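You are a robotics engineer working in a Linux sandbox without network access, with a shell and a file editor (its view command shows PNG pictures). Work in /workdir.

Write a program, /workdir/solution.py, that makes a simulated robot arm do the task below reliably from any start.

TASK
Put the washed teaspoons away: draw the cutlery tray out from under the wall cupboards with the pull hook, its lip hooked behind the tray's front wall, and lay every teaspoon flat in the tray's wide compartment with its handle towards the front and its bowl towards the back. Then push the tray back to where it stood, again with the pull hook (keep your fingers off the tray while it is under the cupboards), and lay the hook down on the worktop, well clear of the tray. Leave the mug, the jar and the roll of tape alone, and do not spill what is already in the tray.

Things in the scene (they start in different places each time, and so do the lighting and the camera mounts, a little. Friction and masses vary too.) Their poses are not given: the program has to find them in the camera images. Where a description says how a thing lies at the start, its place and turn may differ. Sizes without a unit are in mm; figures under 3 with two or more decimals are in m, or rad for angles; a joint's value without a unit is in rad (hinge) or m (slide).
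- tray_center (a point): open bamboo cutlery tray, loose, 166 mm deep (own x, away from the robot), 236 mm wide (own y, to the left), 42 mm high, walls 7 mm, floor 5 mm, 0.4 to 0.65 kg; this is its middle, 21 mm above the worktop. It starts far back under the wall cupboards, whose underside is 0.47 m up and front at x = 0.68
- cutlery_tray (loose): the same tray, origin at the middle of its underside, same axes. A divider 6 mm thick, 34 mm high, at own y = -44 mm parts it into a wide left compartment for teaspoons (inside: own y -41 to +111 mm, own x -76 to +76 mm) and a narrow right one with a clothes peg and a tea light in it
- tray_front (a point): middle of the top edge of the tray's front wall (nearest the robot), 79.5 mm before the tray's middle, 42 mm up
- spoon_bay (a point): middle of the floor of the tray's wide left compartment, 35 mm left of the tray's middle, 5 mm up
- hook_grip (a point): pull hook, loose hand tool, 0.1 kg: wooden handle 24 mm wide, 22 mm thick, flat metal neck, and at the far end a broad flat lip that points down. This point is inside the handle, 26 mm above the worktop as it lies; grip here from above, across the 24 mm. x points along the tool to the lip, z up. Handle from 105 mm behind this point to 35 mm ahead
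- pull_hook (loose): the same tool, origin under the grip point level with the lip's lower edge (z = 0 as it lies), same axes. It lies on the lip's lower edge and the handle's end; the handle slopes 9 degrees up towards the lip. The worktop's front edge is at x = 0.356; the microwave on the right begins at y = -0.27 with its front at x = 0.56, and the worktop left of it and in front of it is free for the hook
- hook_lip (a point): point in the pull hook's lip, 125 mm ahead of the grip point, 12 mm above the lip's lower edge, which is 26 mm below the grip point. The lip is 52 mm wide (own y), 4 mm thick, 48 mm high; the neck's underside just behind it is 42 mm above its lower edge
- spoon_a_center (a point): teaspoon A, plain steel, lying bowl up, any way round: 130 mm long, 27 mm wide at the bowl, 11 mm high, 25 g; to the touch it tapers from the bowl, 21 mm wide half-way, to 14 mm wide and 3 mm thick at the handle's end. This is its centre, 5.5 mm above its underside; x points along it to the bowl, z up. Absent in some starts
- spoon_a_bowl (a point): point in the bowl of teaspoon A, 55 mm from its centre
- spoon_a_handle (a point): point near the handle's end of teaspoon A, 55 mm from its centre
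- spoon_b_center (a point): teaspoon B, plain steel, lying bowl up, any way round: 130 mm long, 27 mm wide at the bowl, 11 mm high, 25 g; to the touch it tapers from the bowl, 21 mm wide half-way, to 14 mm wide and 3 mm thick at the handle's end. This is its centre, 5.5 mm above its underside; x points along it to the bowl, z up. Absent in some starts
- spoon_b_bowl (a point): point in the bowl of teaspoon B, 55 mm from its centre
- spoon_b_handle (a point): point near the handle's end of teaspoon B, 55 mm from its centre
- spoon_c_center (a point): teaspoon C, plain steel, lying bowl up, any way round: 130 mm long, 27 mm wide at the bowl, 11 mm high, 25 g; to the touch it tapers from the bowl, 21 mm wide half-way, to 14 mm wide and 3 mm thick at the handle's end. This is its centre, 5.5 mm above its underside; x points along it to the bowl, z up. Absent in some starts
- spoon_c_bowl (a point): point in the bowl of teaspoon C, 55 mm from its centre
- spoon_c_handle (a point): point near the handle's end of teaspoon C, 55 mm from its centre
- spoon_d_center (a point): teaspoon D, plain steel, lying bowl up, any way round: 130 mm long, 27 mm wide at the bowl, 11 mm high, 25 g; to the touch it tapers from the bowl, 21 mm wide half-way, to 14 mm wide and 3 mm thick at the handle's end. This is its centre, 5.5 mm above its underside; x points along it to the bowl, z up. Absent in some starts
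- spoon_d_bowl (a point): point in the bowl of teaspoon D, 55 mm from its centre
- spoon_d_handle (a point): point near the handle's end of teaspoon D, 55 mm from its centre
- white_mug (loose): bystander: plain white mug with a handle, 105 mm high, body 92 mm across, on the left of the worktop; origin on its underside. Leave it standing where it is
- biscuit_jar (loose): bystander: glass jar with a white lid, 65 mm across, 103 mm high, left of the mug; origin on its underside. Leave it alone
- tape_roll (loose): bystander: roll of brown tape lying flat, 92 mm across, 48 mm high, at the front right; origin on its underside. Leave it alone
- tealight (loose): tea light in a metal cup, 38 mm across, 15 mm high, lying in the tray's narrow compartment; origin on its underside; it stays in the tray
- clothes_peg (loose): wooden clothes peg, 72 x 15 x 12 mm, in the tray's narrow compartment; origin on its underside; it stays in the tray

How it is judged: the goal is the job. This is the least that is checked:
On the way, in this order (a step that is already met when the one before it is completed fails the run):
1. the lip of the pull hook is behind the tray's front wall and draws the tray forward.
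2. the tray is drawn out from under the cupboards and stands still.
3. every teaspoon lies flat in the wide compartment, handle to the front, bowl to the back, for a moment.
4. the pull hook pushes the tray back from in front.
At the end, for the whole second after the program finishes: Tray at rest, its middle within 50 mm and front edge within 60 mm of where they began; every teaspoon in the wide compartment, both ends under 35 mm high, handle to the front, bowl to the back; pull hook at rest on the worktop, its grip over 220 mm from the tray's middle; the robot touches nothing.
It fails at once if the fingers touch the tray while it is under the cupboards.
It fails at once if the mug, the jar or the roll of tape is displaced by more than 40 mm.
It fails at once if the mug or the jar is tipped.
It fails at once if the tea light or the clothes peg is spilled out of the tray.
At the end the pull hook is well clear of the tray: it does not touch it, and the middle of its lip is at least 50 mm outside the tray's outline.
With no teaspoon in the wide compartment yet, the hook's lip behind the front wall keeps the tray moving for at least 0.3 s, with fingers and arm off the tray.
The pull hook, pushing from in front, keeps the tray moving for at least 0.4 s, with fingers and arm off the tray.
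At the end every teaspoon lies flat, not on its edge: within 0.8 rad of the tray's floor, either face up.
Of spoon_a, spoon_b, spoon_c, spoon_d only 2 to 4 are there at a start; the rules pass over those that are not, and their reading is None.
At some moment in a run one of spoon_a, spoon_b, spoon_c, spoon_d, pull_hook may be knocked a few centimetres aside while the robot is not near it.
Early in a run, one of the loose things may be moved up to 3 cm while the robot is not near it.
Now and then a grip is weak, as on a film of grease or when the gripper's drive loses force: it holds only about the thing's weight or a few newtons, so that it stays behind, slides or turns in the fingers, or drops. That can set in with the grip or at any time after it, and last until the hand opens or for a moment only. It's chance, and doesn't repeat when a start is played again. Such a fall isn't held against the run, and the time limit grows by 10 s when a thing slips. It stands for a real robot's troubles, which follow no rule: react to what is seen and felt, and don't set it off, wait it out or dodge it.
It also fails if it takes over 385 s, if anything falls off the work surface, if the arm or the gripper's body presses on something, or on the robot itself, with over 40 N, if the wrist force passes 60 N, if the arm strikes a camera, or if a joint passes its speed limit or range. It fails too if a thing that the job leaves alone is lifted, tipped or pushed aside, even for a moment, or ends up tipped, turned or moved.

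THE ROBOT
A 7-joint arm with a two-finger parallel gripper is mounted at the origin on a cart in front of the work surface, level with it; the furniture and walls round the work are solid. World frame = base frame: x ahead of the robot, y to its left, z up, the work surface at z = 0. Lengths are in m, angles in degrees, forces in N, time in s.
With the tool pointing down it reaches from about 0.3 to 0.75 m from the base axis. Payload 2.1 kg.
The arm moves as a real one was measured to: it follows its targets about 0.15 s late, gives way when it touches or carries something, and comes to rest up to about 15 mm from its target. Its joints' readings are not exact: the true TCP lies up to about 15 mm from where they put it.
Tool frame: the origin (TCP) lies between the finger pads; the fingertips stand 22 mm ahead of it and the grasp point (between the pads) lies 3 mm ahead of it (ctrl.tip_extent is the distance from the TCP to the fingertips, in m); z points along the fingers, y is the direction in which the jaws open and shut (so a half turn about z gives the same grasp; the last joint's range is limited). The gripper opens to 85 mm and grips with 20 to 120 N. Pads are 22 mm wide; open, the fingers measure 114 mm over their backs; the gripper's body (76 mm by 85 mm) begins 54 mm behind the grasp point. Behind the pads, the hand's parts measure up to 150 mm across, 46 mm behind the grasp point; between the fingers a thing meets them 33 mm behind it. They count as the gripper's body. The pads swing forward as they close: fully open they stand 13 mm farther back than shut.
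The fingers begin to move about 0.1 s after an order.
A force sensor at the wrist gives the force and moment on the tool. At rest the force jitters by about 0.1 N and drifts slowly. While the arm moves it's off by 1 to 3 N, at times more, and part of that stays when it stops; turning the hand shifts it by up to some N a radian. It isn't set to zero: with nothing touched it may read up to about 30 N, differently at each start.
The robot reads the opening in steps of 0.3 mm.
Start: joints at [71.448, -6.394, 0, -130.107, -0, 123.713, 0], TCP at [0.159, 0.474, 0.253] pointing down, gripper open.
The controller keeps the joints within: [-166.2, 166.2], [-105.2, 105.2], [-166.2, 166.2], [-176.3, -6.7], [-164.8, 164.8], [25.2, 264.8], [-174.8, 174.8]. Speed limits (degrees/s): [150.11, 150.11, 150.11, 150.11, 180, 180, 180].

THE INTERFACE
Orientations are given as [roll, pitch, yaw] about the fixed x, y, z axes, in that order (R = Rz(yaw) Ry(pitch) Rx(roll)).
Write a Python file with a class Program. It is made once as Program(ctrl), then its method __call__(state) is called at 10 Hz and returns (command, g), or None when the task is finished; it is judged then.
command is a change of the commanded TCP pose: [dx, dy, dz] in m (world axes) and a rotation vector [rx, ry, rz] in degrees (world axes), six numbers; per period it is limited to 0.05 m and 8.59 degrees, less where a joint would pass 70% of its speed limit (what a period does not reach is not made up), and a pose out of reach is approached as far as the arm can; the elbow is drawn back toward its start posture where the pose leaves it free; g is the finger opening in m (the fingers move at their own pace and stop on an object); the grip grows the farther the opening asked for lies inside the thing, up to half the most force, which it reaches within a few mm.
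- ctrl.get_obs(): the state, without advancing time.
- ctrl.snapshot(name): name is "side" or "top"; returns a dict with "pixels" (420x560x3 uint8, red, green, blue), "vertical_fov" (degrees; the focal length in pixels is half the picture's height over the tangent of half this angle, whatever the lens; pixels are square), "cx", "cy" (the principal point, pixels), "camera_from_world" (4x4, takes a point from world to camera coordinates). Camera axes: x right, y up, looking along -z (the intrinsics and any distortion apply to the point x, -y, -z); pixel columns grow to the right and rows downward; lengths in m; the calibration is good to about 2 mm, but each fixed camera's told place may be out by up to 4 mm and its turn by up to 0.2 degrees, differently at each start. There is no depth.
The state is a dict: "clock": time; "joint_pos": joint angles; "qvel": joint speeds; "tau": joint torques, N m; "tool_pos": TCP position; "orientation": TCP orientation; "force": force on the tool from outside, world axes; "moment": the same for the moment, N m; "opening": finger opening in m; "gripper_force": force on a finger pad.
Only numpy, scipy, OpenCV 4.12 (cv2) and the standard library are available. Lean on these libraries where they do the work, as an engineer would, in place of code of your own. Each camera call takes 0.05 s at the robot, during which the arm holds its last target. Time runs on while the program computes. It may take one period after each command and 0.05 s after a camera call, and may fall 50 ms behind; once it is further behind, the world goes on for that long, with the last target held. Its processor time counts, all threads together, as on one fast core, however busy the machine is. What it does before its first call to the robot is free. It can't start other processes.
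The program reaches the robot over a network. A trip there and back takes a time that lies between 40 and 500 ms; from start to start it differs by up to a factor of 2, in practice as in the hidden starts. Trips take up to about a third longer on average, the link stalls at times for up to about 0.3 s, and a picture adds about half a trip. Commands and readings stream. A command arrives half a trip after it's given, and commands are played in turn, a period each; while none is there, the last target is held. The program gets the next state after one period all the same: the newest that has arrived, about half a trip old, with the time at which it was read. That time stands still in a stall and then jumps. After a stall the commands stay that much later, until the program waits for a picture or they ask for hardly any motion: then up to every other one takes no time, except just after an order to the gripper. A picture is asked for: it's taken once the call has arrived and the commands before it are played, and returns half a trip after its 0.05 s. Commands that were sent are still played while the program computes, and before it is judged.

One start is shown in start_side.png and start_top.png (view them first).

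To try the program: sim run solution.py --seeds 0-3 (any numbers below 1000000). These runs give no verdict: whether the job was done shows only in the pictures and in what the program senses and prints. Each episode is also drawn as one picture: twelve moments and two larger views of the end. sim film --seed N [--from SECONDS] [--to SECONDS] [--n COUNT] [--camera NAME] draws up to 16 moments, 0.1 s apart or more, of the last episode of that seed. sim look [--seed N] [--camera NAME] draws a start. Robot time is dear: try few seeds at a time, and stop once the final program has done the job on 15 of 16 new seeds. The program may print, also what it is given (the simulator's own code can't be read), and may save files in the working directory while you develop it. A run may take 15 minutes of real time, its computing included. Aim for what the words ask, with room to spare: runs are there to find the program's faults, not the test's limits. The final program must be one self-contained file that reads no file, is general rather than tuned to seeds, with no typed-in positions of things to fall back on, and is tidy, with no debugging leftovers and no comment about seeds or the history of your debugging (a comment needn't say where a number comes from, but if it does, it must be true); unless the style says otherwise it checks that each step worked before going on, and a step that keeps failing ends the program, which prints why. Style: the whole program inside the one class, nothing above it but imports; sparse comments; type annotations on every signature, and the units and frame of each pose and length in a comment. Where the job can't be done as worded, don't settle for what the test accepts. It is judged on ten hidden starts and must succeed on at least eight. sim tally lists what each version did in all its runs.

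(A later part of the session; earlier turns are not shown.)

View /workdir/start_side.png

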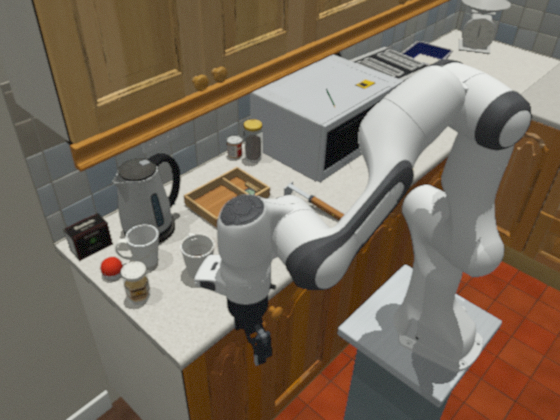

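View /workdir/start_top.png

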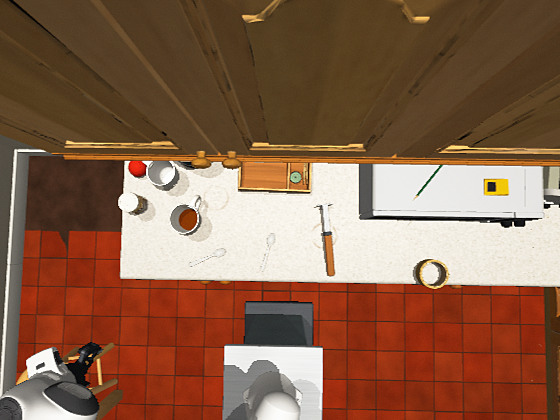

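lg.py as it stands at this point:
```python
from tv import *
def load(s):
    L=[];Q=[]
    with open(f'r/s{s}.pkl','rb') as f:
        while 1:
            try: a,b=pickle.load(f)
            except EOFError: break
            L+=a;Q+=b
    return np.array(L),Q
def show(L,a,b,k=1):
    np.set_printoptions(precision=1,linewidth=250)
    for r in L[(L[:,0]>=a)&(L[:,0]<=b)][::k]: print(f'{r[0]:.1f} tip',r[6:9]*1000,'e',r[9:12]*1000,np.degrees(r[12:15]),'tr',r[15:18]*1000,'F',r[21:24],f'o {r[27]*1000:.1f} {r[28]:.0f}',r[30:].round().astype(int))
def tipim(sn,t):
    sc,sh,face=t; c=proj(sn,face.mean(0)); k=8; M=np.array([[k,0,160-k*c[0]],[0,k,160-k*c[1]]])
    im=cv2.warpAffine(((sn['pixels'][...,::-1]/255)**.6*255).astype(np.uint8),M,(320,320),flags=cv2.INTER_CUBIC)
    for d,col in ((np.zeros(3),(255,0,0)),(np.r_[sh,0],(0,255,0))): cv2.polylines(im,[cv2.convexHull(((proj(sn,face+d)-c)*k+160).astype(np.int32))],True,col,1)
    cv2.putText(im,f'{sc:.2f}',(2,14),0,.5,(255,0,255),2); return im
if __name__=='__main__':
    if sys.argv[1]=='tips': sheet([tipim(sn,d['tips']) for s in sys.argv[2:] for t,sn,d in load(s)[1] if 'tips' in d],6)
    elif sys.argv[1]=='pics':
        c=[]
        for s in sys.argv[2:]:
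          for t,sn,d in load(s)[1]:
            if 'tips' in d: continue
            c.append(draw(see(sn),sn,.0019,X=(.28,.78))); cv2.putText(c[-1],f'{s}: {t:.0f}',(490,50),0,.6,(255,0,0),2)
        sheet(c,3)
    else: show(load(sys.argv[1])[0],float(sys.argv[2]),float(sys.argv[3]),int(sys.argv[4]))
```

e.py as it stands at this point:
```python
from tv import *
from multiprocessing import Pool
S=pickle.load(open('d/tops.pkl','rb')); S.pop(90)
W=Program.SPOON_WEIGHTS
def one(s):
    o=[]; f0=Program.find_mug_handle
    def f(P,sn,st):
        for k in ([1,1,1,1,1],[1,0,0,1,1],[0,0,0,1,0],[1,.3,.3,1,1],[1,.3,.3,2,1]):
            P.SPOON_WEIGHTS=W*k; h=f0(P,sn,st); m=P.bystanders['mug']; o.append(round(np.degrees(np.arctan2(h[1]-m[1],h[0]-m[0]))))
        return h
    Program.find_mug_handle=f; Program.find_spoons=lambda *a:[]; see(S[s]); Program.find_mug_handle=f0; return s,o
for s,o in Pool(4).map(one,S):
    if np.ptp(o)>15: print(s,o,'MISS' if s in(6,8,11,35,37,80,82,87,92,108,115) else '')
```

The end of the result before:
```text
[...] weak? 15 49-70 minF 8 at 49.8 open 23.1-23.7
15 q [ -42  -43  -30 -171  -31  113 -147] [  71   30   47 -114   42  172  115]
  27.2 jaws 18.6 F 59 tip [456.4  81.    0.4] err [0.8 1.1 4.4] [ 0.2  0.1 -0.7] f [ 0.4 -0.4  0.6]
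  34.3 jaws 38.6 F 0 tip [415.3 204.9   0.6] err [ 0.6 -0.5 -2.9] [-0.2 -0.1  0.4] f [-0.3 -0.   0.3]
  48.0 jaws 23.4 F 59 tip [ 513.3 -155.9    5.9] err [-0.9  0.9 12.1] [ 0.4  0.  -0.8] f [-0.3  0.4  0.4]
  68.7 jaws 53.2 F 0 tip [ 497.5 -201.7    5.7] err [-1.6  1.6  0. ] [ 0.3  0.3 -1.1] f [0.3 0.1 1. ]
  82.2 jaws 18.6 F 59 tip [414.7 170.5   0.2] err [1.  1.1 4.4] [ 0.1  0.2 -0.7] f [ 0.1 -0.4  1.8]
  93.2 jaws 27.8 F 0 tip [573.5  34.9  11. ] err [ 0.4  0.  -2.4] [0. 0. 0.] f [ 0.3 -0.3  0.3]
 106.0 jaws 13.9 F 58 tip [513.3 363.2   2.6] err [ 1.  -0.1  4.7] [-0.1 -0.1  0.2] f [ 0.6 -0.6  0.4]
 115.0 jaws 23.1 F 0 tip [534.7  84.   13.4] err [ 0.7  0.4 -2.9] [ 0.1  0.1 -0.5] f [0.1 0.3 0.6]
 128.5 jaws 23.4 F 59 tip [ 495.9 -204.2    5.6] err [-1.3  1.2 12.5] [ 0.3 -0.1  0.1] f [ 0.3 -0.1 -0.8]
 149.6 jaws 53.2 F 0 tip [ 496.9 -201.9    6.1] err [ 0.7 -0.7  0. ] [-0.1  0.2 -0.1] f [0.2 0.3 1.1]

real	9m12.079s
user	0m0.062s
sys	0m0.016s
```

```bash
cd /workdir; python3 lg.py tips 20 42 15; mv m.png m2.png; python3 lg.py pics 77 42; grep tray.\\[ r/s77.txt | cut -c1-220; python3 -c "
from lg import *
L,_=load(20);t=L[L[:,33].argmin(),0];show(L,t-1,t+1,4)"
```

View /workdir/m.png

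View /workdir/m2.png

```text
   0.0 tray [787, -34, -2] hook [527, -111, 38] spoons [[450, 202, 16], [473, -427, -71], [470, 68, -99], [506, 345, -95]] IN [] [1.61, 1.55, 1.4, 1.37]
  16.3 tray [787, -34, -2] hook [527, -111, 38] spoons [[450, 202, 16], [473, -427, -71], [470, 68, -99], [510, 346, -93]] IN [] [1.55, 1.53, 1.38, 1.18]
  37.0 tray [786, -35, -2] hook [527, -111, 38] spoons [[450, 202, 16], [473, -427, -71], [415, 313, -91]] IN [] [1.54, 1.54, 1.29, 0.33, 0.15]
  72.8 tray [565, -22, -4] hook [490, -191, -7] spoons [[450, 202, 16], [473, -427, -71], [415, 315, -91]] IN [] [1.46, 1.46, 1.21, 0.88, 0.78]
  95.4 tray [565, -22, -4] hook [490, -191, -7] spoons [[473, -427, -71], [415, 315, -91]] IN [[-3, -7, -5]] [1.46, 1.34, 1.21, 0.88, 0.79]
 119.5 tray [565, -22, -4] hook [489, -191, -7] spoons [[473, -427, -71]] IN [[-5, 19, 4], [-4, -10, -7]] [1.48, 1.23, 1.35, 0.89, 0.79]
 142.9 tray [565, -22, -4] hook [490, -191, -7] spoons [] IN [[5, 50, 6], [-4, -10, -7], [-5, 19, 4]] [1.29, 1.26, 1.3, 0.88, 0.79]
 146.0 tray [565, -22, -4] hook [489, -191, -7] spoons [] IN [[5, 50, 6], [-4, -10, -7], [-5, 19, 4]] [1.29, 1.26, 1.3, 0.88, 0.79]
 149.2 tray [565, -22, -4] hook [489, -191, -7] spoons [] IN [[5, 50, 6], [-4, -10, -7], [-5, 19, 4]] [1.29, 1.26, 1.3, 0.88, 0.78]
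138.1 tip [313.1 -13.2  66. ] e [  3.7  -2.  -16.2] [-0.2 -0.7  0.2] tr [-3.8  3.1  1.9] F [-0.4 -0.4 -0. ] o 23.1 59 [ -13  -19   15 -175   14  161   -7]
138.5 tip [314.6 -13.1  56.1] e [  2.2  -2.2 -16.3] [-0.2 -0.4  0.2] tr [-2.4  2.1  1.9] F [-0.5  0.2  0.4] o 23.1 59 [ -13  -16   15 -175   14  164   -7]
138.8 tip [315.9 -12.8  46.3] e [  1.   -2.4 -14.4] [-0.2 -0.   0.2] tr [-1.7  1.   1.9] F [-0.3  0.1  0.2] o 23.1 59 [ -13  -13   15 -175   14  167   -7]
139.2 tip [315.9 -13.1  36.3] e [ 0.9 -2.1 -6.5] [-0.2  0.2  0.3] tr [-1.3 -0.2  1.9] F [-0.5  0.2  0.1] o 23.1 59 [ -13  -10   16 -175   14  171   -7]
139.6 tip [315.5 -14.   33.1] e [ 1.3 -1.2 -5.2] [-0.2  0.2  0.4] tr [-0.7 -0.9  1.9] F [-0.3  0.5  0.4] o 23.1 59 [ -13   -9   16 -175   14  172   -7]
```

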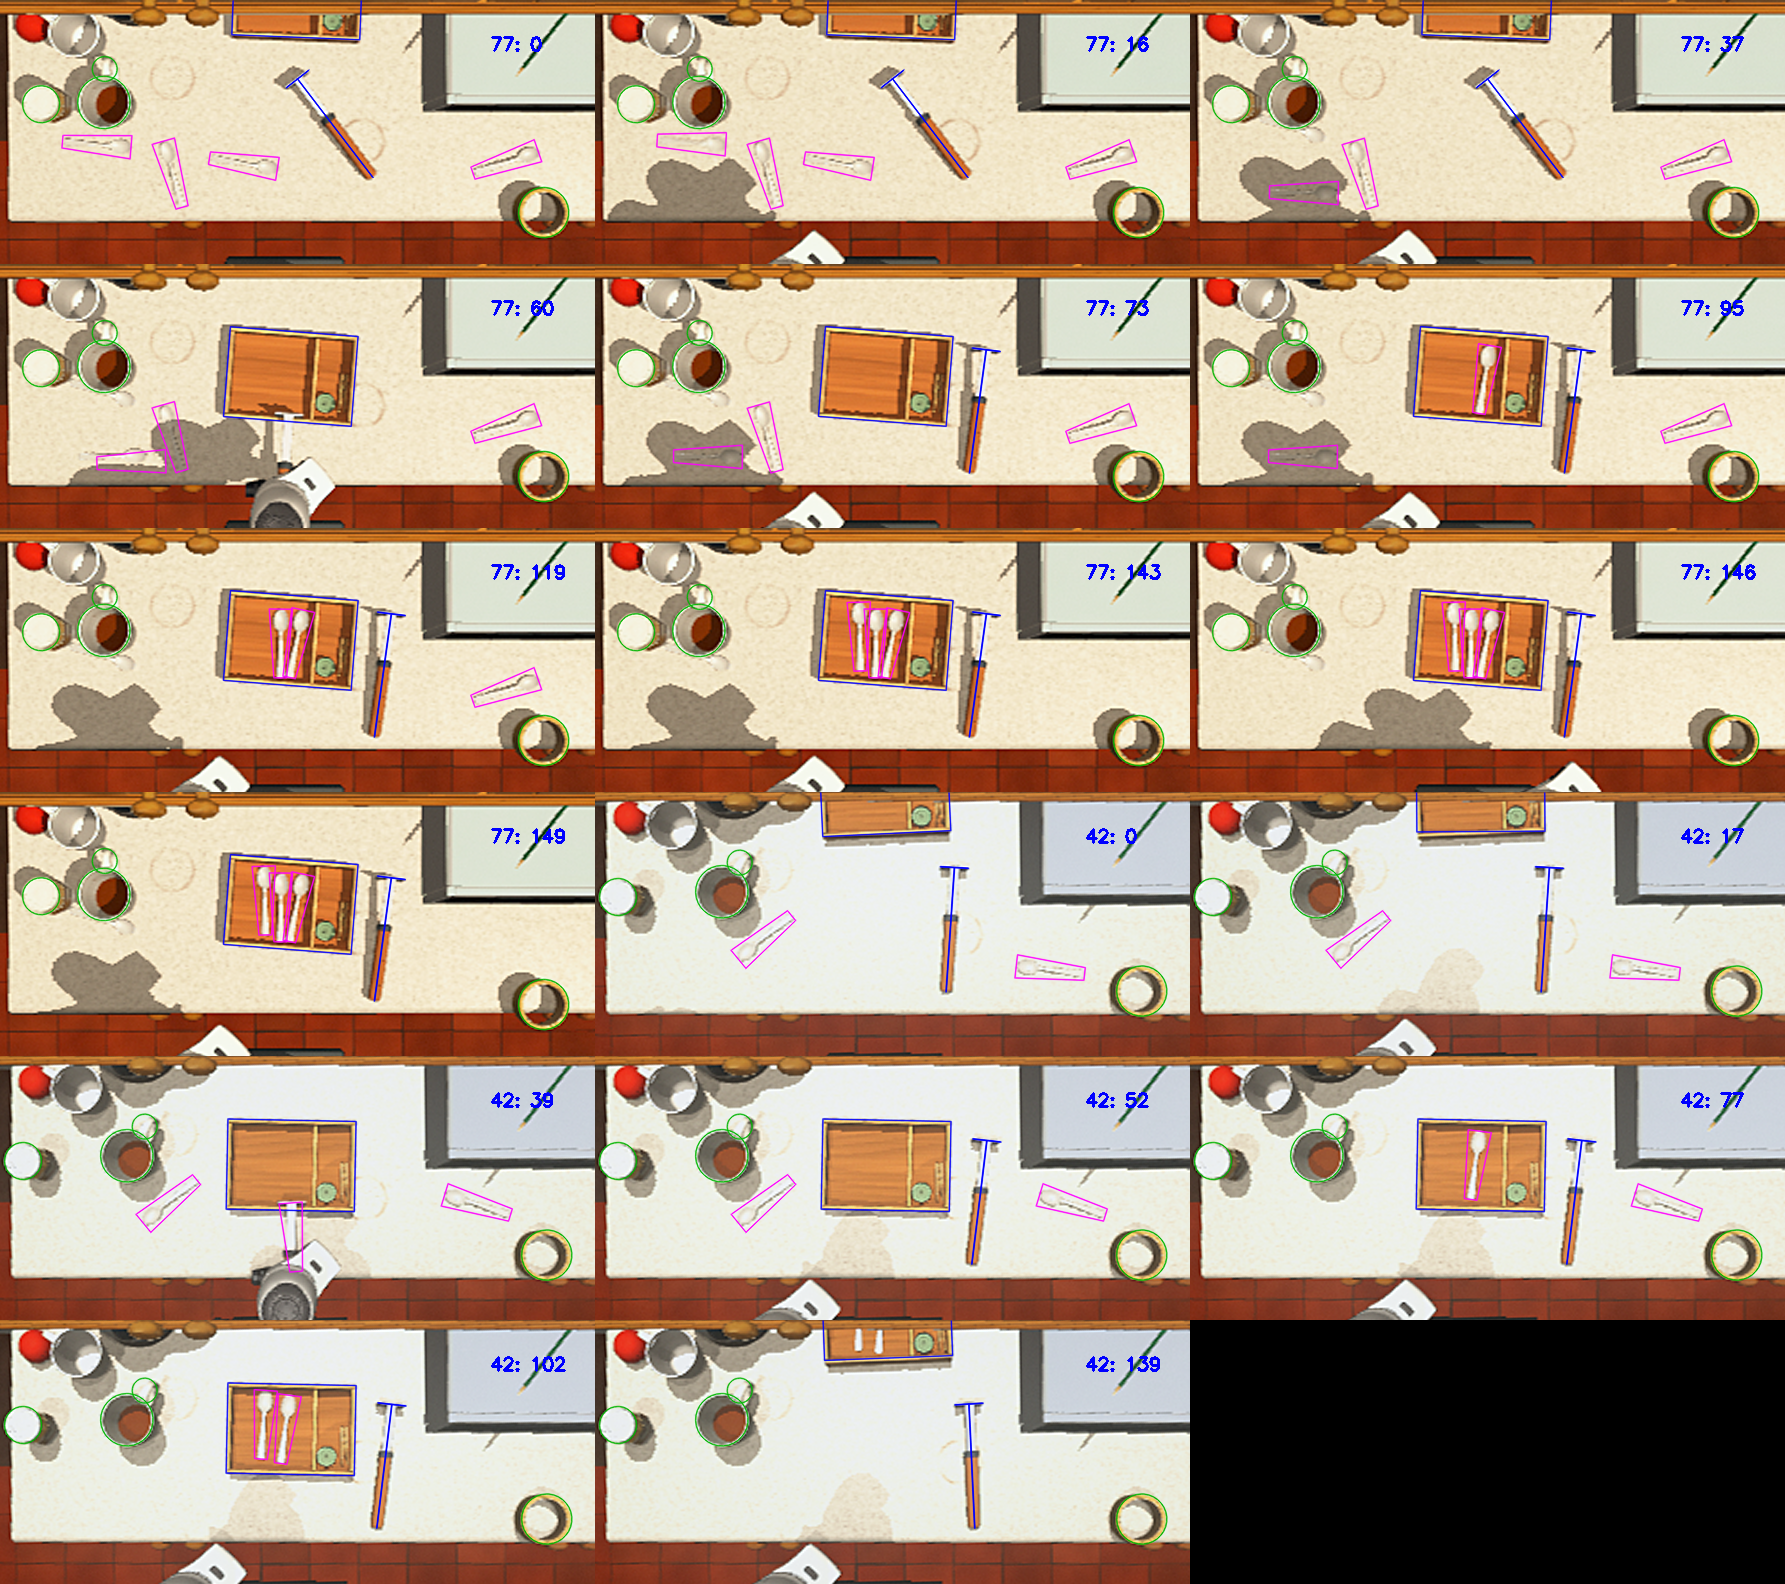

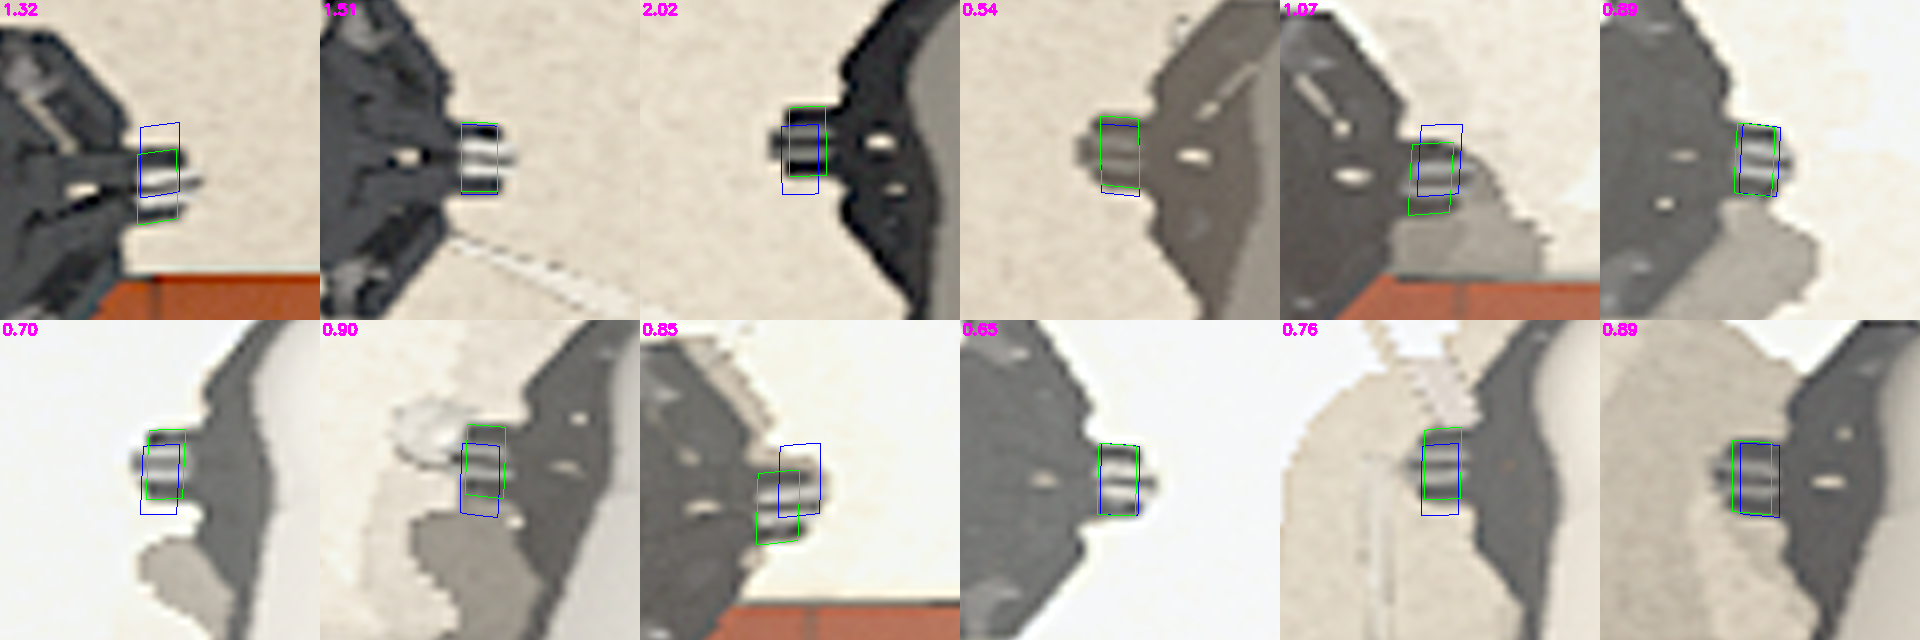

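```bash
cd /workdir; cat > e.py <<'E'
from lg import *
Q=[q for q in load(77)[1] if 'survey' in q[2]]; c=[]
for t,sn,d in Q[1:3]+Q[-2:-1]:
    P=see(sn); print(P.bystanders)
    c+=[rect(sn,x=(.44,.68),y=(.2,.5),r=.0005),draw(P,sn,.0005,(.44,.68),(.2,.5),True)]
sheet(c[::2]+c[1::2],3)
E
python3 e.py
```

View /workdir/m.png

View /workdir/pics/film_21_77.png

```text
{'mug': (np.float64(0.579), np.float64(0.30600000000000005), 0.046, 0.105), 'jar': (np.float64(0.5760000000000001), np.float64(0.41700000000000015), 0.0325, 0.103), 'tape': (np.float64(0.381), np.float64(-0.486), 0.046, 0.048), 'mug handle': (np.float64(0.6389908617093835), np.float64(0.30704714438623704), 0.022, 0.095)}
{'mug': (np.float64(0.579), np.float64(0.30600000000000005), 0.046, 0.105), 'jar': (np.float64(0.5760000000000001), np.float64(0.41700000000000015), 0.0325, 0.103), 'tape': (np.float64(0.381), np.float64(-0.486), 0.046, 0.048), 'mug handle': (np.float64(0.6389908617093835), np.float64(0.30704714438623704), 0.022, 0.095)}
{'mug': (np.float64(0.579), np.float64(0.30600000000000005), 0.046, 0.105), 'jar': (np.float64(0.5760000000000001), np.float64(0.41700000000000015), 0.0325, 0.103), 'tape': (np.float64(0.381), np.float64(-0.486), 0.046, 0.048), 'mug handle': (np.float64(0.6389908617093835), np.float64(0.30704714438623704), 0.022, 0.095)}
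```

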